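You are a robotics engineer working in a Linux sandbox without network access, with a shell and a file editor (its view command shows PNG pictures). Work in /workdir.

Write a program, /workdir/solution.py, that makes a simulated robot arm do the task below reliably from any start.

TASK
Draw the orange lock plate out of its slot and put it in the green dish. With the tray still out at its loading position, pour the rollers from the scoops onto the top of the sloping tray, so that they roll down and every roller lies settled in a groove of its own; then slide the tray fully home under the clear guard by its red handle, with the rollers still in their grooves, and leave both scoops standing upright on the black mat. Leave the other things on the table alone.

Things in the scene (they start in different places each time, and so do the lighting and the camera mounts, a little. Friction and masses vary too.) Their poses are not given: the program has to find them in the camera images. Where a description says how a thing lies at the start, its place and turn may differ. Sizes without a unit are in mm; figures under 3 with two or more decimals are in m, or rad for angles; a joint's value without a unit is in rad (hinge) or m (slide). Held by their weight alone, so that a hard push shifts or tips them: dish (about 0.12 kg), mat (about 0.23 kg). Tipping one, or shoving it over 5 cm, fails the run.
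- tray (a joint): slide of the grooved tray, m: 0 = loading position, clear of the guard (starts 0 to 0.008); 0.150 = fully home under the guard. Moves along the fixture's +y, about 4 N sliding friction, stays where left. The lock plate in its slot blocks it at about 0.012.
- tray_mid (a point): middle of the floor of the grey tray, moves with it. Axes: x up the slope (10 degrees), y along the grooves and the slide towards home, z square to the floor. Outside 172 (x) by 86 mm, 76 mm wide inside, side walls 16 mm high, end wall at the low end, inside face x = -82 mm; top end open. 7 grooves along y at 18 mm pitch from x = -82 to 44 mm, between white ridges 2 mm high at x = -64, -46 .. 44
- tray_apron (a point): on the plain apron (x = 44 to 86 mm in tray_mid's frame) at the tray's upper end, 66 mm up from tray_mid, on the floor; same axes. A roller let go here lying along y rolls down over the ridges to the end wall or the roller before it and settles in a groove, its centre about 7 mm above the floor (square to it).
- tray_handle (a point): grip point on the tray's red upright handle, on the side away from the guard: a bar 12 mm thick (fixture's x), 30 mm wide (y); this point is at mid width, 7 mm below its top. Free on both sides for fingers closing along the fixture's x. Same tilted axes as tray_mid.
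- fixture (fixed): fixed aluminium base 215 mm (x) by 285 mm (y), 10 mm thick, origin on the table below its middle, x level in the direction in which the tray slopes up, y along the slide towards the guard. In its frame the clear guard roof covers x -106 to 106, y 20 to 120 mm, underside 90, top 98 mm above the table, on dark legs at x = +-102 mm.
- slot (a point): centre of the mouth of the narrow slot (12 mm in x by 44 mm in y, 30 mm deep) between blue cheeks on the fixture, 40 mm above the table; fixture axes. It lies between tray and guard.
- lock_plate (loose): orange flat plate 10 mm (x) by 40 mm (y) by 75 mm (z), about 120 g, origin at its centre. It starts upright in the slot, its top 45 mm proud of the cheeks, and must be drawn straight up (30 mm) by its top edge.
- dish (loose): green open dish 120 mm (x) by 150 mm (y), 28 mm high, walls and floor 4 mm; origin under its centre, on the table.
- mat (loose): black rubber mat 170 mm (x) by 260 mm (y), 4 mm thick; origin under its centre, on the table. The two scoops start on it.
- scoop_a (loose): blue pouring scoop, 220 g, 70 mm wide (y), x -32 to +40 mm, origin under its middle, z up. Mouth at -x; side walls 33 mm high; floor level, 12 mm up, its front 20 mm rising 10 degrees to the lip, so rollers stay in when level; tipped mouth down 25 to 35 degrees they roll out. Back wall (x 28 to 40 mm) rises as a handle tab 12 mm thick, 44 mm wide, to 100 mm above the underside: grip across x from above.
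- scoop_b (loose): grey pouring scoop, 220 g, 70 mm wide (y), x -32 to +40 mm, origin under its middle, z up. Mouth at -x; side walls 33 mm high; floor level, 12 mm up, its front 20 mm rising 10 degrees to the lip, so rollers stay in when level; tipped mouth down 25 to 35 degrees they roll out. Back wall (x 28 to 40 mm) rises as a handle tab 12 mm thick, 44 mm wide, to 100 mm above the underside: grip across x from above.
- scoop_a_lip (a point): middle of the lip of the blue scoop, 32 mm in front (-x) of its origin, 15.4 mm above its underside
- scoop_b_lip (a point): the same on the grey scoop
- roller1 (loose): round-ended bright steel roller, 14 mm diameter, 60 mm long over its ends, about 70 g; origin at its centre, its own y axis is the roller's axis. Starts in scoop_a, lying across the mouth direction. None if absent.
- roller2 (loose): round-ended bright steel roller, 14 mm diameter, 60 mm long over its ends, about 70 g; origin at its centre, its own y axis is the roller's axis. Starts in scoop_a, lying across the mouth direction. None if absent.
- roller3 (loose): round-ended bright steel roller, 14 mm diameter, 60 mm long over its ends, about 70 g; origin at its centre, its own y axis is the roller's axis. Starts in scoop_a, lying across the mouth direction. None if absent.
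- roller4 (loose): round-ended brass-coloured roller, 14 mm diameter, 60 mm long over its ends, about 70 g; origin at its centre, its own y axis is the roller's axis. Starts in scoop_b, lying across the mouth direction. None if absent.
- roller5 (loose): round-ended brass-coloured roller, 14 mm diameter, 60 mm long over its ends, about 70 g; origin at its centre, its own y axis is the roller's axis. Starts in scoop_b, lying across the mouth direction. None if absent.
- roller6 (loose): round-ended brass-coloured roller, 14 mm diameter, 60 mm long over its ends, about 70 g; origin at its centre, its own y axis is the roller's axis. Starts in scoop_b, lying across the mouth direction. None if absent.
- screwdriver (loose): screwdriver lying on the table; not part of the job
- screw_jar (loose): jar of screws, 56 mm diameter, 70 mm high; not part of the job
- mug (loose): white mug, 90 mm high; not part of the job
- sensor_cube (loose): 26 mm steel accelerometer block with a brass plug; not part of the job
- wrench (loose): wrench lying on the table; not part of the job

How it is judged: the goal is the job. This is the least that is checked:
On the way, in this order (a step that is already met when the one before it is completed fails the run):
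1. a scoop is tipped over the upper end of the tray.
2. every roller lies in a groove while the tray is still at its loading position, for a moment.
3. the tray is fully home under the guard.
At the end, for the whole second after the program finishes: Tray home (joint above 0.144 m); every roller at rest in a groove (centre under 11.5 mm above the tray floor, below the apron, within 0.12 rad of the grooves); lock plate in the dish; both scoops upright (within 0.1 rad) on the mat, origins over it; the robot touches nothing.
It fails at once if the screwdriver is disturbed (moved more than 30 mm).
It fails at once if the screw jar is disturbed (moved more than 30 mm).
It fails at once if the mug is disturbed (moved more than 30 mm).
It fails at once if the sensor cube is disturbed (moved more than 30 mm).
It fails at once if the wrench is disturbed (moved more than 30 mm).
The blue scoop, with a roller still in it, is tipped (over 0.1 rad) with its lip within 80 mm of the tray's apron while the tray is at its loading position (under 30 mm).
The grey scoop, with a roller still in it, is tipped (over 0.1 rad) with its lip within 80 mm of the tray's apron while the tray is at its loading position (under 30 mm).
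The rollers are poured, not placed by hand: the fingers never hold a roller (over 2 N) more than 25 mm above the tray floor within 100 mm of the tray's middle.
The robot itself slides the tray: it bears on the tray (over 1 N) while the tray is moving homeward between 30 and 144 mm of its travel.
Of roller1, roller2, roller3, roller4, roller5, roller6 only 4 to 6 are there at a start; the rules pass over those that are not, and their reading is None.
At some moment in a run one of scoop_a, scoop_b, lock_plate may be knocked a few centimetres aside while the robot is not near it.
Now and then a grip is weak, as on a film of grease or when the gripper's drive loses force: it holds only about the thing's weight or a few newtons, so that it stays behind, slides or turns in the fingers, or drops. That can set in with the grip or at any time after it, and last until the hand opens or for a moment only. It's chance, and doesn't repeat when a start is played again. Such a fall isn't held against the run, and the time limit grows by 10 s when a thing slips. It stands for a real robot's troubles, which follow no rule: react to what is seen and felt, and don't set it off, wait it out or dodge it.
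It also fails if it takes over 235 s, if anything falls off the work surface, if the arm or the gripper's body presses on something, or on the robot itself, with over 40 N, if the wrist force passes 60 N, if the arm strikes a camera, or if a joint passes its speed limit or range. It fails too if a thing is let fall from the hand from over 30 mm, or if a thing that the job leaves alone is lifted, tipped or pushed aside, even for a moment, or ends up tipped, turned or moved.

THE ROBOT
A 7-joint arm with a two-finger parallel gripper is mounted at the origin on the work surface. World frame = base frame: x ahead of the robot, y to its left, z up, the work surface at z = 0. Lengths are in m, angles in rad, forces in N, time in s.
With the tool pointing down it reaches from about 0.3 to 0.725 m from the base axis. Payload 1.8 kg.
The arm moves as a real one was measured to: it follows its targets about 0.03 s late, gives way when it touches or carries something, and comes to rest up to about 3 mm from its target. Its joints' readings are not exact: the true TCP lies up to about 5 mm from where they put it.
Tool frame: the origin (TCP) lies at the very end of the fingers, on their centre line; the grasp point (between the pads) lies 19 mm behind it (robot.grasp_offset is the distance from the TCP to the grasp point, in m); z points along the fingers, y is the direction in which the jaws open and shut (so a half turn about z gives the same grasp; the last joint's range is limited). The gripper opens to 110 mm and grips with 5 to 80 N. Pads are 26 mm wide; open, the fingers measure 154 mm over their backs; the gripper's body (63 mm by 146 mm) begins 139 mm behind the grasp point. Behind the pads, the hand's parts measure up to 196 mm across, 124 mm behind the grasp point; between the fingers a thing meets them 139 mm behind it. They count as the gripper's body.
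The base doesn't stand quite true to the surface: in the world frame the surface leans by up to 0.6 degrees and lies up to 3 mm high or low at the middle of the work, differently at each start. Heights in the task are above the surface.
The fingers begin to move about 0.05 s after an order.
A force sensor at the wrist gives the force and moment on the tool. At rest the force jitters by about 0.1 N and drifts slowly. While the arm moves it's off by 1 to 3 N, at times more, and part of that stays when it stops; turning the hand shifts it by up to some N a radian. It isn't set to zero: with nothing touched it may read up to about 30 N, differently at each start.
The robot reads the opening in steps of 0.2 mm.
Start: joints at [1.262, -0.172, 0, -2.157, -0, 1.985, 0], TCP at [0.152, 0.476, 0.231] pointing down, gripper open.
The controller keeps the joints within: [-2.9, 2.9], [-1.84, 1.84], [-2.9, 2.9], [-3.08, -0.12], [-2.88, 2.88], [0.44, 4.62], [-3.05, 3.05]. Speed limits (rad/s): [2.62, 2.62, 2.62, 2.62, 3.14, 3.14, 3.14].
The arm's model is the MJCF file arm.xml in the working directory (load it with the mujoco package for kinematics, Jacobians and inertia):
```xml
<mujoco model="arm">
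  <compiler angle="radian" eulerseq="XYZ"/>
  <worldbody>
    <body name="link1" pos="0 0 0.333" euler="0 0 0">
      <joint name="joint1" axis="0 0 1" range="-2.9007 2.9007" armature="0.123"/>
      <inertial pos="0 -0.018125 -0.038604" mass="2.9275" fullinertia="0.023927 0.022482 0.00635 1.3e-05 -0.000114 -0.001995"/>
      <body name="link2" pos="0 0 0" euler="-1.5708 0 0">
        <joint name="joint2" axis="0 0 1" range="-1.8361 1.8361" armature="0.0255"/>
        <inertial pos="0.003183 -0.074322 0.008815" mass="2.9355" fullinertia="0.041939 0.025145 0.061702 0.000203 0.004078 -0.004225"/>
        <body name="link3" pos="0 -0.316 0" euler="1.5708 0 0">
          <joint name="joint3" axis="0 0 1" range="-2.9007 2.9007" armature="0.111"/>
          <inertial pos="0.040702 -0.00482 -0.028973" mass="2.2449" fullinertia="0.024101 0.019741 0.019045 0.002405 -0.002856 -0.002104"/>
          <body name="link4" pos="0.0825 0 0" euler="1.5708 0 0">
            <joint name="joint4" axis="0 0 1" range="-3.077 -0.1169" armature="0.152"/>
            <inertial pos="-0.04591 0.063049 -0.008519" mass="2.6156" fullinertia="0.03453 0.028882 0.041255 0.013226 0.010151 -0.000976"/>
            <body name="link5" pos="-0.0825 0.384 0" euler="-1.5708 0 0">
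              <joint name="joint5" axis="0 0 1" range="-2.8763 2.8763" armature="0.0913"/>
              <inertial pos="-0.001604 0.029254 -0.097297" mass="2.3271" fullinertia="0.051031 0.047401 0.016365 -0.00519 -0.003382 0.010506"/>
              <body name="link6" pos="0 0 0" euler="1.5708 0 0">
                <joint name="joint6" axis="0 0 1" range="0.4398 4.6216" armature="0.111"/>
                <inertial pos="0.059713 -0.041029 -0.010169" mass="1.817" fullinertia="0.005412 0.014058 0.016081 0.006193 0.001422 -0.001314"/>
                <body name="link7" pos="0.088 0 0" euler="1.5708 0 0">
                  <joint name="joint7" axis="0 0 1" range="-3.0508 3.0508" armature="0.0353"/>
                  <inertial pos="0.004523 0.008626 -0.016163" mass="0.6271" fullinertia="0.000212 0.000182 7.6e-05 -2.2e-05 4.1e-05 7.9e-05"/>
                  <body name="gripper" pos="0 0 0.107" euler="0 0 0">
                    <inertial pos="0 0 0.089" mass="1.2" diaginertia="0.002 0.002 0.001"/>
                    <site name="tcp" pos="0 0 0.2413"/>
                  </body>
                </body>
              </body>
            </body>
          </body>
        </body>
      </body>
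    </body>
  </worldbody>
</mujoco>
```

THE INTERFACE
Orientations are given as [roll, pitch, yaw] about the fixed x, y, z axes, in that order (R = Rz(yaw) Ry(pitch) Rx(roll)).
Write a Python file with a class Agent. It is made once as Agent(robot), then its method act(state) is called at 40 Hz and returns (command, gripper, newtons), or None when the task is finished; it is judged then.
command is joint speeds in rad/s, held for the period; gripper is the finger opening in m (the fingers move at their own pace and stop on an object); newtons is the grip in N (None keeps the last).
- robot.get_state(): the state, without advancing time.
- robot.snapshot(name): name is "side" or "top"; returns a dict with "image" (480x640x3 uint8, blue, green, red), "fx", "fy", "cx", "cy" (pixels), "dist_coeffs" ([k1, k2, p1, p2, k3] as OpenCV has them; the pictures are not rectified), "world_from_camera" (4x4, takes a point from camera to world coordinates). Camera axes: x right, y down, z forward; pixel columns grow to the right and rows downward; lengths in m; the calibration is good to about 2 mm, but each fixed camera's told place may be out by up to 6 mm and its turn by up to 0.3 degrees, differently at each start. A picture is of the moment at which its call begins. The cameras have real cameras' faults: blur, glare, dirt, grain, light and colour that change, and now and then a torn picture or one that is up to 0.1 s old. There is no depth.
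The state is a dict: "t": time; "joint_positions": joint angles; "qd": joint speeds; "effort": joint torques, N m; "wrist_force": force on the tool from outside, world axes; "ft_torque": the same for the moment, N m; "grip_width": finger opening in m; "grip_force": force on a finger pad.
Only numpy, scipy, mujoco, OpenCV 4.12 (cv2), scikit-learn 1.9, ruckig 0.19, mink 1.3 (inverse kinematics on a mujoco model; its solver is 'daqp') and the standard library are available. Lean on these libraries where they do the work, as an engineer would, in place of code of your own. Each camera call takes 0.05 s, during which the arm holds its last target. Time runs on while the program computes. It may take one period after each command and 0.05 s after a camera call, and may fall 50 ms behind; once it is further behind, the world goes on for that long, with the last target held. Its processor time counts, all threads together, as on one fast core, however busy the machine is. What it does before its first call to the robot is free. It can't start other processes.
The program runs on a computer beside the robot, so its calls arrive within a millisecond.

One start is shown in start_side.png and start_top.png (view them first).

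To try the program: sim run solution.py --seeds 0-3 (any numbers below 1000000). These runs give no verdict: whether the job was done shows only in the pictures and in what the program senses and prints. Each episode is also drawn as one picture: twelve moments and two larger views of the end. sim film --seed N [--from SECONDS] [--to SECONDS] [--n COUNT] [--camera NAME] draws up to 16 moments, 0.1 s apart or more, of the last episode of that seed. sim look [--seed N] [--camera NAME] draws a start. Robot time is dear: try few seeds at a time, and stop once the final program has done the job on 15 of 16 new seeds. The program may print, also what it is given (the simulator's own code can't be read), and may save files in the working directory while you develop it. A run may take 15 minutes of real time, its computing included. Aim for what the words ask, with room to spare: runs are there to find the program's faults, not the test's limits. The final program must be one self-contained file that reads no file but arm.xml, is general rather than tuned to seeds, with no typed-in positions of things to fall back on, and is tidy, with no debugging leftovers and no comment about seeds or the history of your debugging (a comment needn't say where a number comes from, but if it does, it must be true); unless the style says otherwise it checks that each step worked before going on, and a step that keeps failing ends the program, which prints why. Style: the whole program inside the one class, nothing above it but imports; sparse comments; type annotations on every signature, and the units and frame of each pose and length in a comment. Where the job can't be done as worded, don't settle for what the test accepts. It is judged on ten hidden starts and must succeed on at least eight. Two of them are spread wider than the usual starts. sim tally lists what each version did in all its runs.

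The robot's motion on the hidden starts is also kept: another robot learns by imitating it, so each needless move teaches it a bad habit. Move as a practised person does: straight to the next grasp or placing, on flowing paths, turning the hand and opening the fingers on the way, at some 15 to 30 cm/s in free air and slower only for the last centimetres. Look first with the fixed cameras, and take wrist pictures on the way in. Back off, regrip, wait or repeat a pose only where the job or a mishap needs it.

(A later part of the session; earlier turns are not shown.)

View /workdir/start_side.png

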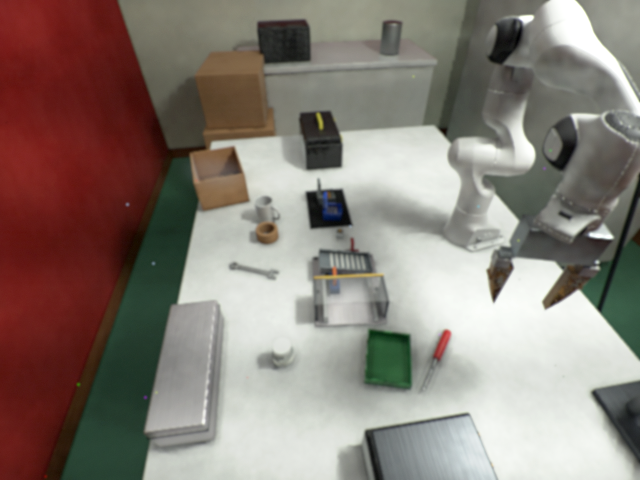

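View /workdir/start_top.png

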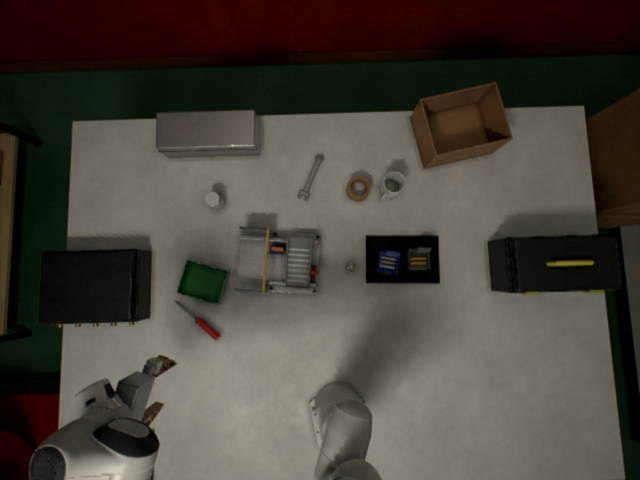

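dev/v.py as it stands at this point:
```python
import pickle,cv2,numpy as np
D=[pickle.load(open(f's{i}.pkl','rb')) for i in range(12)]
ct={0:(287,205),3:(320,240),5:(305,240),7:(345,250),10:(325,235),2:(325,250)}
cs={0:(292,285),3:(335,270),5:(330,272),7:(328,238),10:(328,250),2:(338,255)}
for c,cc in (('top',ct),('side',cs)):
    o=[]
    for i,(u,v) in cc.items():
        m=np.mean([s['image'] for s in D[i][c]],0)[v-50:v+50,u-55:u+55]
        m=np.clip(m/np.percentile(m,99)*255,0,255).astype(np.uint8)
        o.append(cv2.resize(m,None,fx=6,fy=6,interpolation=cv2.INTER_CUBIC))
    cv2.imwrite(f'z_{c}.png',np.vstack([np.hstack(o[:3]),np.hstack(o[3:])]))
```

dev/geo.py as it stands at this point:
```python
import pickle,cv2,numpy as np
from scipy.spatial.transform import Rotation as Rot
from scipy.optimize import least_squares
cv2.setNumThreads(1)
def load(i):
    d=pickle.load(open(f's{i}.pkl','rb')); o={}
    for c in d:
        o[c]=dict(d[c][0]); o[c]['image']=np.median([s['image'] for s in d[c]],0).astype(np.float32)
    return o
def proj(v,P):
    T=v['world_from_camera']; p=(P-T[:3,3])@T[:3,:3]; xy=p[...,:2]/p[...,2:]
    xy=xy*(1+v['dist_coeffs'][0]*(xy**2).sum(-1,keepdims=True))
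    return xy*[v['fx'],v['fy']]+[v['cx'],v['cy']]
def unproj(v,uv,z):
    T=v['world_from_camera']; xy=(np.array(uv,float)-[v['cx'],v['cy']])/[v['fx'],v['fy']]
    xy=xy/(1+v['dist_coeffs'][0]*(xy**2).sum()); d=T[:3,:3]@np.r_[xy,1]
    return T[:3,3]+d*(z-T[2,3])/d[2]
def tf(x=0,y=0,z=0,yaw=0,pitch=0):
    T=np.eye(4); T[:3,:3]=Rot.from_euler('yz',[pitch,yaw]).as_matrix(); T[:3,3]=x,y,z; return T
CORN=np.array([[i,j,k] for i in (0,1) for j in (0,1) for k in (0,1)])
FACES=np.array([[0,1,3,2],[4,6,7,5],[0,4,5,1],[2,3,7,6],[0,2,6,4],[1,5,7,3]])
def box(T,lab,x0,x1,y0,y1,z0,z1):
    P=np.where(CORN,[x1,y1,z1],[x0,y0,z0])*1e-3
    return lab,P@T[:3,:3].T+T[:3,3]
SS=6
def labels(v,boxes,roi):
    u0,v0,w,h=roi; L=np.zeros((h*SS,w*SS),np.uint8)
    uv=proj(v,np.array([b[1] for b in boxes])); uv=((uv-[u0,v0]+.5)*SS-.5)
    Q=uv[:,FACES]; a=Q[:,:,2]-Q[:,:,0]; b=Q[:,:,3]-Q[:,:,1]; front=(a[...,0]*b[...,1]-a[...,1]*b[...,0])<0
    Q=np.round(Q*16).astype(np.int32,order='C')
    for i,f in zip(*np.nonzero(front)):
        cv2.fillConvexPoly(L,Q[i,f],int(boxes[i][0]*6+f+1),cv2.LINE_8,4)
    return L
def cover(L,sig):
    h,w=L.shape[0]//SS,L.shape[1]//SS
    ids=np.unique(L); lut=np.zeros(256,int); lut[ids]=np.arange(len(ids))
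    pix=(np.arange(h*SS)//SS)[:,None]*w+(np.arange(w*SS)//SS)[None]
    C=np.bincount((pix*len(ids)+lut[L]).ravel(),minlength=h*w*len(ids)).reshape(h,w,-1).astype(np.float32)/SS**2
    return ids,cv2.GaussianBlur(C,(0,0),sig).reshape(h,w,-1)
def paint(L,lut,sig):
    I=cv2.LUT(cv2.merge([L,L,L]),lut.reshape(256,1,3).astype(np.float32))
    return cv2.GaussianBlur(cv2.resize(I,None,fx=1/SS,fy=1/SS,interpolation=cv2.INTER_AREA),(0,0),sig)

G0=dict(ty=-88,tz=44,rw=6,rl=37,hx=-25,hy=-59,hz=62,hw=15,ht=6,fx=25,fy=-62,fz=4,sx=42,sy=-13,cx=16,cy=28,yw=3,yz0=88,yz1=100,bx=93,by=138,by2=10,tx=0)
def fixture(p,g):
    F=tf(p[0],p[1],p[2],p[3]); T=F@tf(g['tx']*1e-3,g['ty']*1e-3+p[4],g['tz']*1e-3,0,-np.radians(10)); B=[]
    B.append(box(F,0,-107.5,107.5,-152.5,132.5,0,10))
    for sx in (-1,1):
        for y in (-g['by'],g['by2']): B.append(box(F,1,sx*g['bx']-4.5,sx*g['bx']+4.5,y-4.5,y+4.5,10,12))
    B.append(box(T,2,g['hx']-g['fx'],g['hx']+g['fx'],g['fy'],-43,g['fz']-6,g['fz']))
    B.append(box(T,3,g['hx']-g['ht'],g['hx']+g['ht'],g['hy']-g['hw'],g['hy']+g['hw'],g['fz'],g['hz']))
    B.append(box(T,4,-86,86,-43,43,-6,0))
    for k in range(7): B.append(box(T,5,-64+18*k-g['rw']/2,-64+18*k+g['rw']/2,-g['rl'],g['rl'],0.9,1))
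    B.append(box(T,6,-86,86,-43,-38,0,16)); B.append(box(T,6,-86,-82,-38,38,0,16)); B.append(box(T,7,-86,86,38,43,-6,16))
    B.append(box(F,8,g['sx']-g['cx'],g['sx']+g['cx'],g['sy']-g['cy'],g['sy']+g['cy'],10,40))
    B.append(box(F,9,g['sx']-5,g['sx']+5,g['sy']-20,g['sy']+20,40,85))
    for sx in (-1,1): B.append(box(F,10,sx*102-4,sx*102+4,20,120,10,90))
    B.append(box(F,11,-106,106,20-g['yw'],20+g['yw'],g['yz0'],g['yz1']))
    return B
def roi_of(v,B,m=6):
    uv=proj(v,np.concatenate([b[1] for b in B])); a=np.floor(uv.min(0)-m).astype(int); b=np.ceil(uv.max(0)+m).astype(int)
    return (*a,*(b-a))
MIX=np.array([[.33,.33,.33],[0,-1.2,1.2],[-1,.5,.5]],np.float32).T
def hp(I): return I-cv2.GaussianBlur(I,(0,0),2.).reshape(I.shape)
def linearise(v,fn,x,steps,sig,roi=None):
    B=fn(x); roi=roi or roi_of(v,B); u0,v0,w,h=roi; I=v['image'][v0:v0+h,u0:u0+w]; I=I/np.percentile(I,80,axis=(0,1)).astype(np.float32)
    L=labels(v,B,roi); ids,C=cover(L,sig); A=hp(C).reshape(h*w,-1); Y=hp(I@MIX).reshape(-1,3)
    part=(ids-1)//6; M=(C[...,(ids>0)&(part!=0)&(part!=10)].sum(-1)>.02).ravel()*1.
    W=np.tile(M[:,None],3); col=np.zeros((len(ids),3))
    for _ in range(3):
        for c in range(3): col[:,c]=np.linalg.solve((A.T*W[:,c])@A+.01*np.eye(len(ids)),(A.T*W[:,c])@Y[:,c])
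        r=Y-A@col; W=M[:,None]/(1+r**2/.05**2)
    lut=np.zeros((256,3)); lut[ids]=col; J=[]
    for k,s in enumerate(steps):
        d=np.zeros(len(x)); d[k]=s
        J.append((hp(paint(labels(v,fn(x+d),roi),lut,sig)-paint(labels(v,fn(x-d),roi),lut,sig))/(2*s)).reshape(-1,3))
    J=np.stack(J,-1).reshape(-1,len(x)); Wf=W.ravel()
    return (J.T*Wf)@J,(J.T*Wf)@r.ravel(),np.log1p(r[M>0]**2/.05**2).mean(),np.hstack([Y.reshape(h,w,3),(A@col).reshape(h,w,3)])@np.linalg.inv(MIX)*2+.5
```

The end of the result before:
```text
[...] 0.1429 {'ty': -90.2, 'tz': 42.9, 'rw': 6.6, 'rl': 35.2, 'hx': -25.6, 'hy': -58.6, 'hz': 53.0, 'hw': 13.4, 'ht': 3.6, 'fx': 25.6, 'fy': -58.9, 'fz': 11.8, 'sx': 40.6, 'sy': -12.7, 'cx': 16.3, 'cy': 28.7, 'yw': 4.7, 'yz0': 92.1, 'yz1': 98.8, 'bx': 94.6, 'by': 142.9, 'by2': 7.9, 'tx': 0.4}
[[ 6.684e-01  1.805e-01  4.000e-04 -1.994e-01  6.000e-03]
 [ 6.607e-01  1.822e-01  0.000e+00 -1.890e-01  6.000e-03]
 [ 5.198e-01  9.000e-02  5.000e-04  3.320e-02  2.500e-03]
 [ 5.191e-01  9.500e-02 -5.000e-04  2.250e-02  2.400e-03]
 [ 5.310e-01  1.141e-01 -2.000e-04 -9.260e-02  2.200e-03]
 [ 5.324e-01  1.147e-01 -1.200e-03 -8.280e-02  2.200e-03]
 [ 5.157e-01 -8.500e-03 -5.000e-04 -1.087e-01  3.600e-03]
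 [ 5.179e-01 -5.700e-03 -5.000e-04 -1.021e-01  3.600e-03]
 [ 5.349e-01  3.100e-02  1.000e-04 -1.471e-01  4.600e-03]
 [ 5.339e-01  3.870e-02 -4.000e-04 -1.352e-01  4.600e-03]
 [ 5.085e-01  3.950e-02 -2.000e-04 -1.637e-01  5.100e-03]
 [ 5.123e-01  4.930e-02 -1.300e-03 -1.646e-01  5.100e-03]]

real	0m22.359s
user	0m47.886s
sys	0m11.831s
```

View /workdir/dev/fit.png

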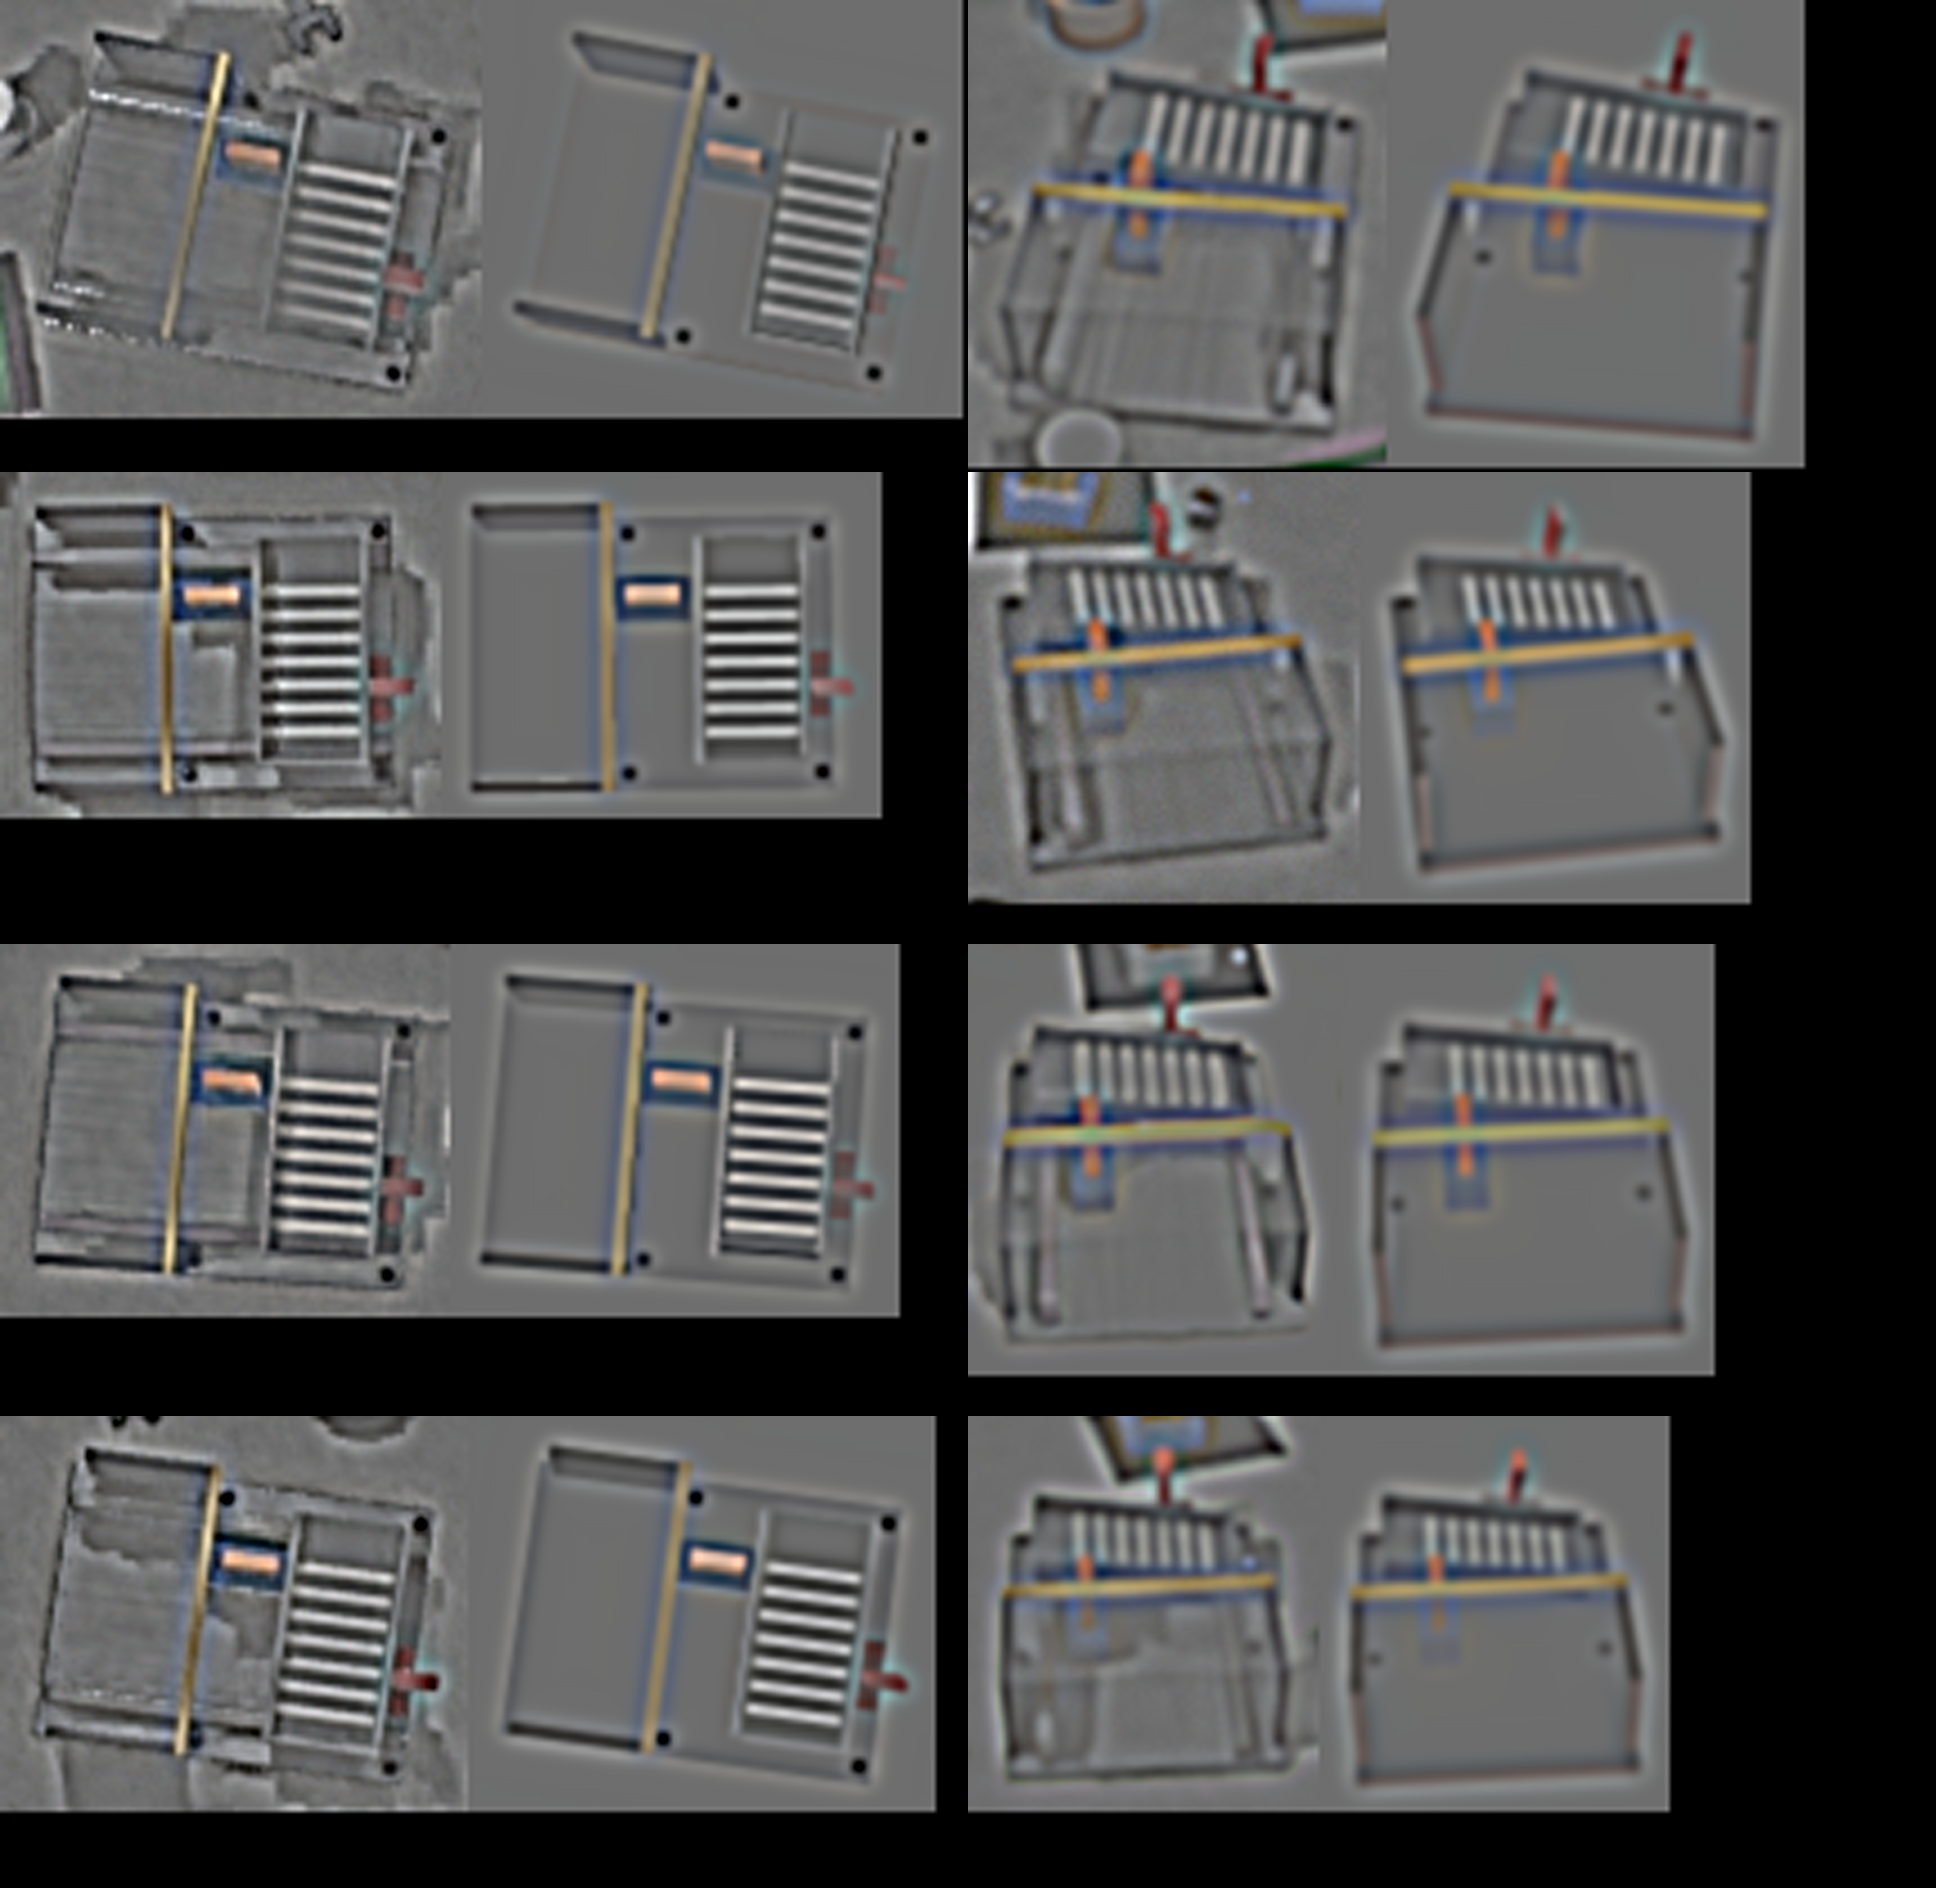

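```bash
cd /workdir/dev; python - <<'E'
s=open('geo.py').read()
s=s.replace("B.append(box(T,3,g['hx']-g['ht'],g['hx']+g['ht'],g['hy']-g['hw'],g['hy']+g['hw'],g['fz'],g['hz']))",
"H=F@tf(0,g['ty']*1e-3+p[4]); B.append(box(H,3,g['ux']-g['st'],g['ux']+g['st'],g['uy']-g['sw'],g['uy']+g['sw'],44,g['uz'])); B.append(box(H,12,g['ux']-g['ht'],g['ux']+g['ht'],g['hy']-g['hw'],g['hy']+g['hw'],g['uz'],g['hz']))")
s=s.replace("G0=dict(ty=-88,","G0=dict(ux=-31,uy=-55,st=5,sw=8,uz=80,ty=-90,").replace("hz=62","hz=100").replace("by=138","by=143").replace("by2=10","by2=8").replace("tz=44","tz=43")
open('geo.py','w').write(s)
E
sed -i 's/range(22)/range(31)/' fitg.py; time OMP_NUM_THREADS=1 python fitg.py | tail -16
```

View /workdir/dev/fit.png

```bash
cd /workdir/dev; cat > v.py <<'E'
import pickle,cv2,numpy as np
D=[pickle.load(open(f's{i}.pkl','rb')) for i in range(12)]
ct={0:(383,247),1:(435,257),2:(428,248),3:(412,232),4:(413,258),5:(400,258),6:(427,236),7:(447,275),8:(434,264),9:(412,232),10:(415,237),11:(402,252)}
o=[]
for i,(u,v) in ct.items():
    m=np.mean([s['image'] for s in D[i]['top']],0)[v-32:v+32,u-45:u+45]
    m=np.clip((m/np.percentile(m,99))**.7*255,0,255).astype(np.uint8)
    o.append(cv2.resize(m,None,fx=7,fy=7,interpolation=cv2.INTER_CUBIC))
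cv2.imwrite(f'z_top.png',np.vstack([np.hstack(o[3*i:3*i+3]) for i in range(4)]))
E
python v.py
```

View /workdir/dev/z_top.png

```text
0.136 {'ux': -29.3, 'uy': -57.0, 'st': 3.5, 'sw': 11.8, 'uz': 78.1, 'ty': -90.2, 'tz': 43.3, 'rw': 6.6, 'rl': 35.2, 'hx': -30.6, 'hy': -58.1, 'hz': 92.6, 'hw': 12.0, 'ht': 5.4, 'fx': 25.0, 'fy': -60.0, 'fz': 6.3, 'sx': 40.6, 'sy': -12.7, 'cx': 16.2, 'cy': 28.6, 'yw': 4.7, 'yz0': 92.2, 'yz1': 99.0, 'bx': 94.5, 'by': 143.0, 'by2': 7.8, 'tx': 0.4}
0.136 {'ux': -29.4, 'uy': -57.2, 'st': 3.4, 'sw': 12.2, 'uz': 77.9, 'ty': -90.2, 'tz': 43.3, 'rw': 6.6, 'rl': 35.2, 'hx': -30.6, 'hy': -58.2, 'hz': 92.3, 'hw': 12.0, 'ht': 5.4, 'fx': 25.0, 'fy': -60.0, 'fz': 6.4, 'sx': 40.6, 'sy': -12.7, 'cx': 16.2, 'cy': 28.6, 'yw': 4.7, 'yz0': 92.3, 'yz1': 98.9, 'bx': 94.5, 'by': 142.9, 'by2': 7.9, 'tx': 0.4}
0.136 {'ux': -29.4, 'uy': -57.6, 'st': 3.2, 'sw': 12.6, 'uz': 77.8, 'ty': -90.2, 'tz': 43.2, 'rw': 6.6, 'rl': 35.2, 'hx': -30.6, 'hy': -58.4, 'hz': 91.9, 'hw': 12.0, 'ht': 5.5, 'fx': 24.9, 'fy': -60.0, 'fz': 6.4, 'sx': 40.6, 'sy': -12.7, 'cx': 16.2, 'cy': 28.6, 'yw': 4.7, 'yz0': 92.3, 'yz1': 98.9, 'bx': 94.5, 'by': 142.9, 'by2': 7.9, 'tx': 0.4}
0.1358 {'ux': -29.4, 'uy': -58.2, 'st': 3.2, 'sw': 12.8, 'uz': 77.7, 'ty': -90.2, 'tz': 43.2, 'rw': 6.6, 'rl': 35.2, 'hx': -30.6, 'hy': -58.9, 'hz': 91.6, 'hw': 11.8, 'ht': 5.5, 'fx': 24.9, 'fy': -59.9, 'fz': 6.4, 'sx': 40.6, 'sy': -12.7, 'cx': 16.2, 'cy': 28.6, 'yw': 4.7, 'yz0': 92.2, 'yz1': 98.9, 'bx': 94.5, 'by': 142.9, 'by2': 7.9, 'tx': 0.4}
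[[ 6.684e-01  1.806e-01  2.000e-04 -1.999e-01  5.900e-03]
 [ 6.607e-01  1.827e-01  6.000e-04 -1.912e-01  5.900e-03]
 [ 5.198e-01  9.000e-02  6.000e-04  3.340e-02  2.400e-03]
 [ 5.191e-01  9.480e-02 -7.000e-04  2.400e-02  2.300e-03]
 [ 5.310e-01  1.140e-01  1.000e-04 -9.260e-02  2.300e-03]
 [ 5.325e-01  1.152e-01 -1.000e-03 -8.400e-02  2.400e-03]
 [ 5.157e-01 -8.500e-03 -4.000e-04 -1.095e-01  3.700e-03]
 [ 5.178e-01 -6.100e-03 -7.000e-04 -1.038e-01  3.700e-03]
 [ 5.349e-01  3.110e-02  2.000e-04 -1.470e-01  4.700e-03]
 [ 5.339e-01  3.890e-02 -3.000e-04 -1.323e-01  4.700e-03]
 [ 5.086e-01  3.950e-02 -1.000e-04 -1.640e-01  5.000e-03]
 [ 5.123e-01  4.960e-02 -9.000e-04 -1.618e-01  5.000e-03]]

real	0m25.276s
user	1m13.644s
sys	0m5.632s
```

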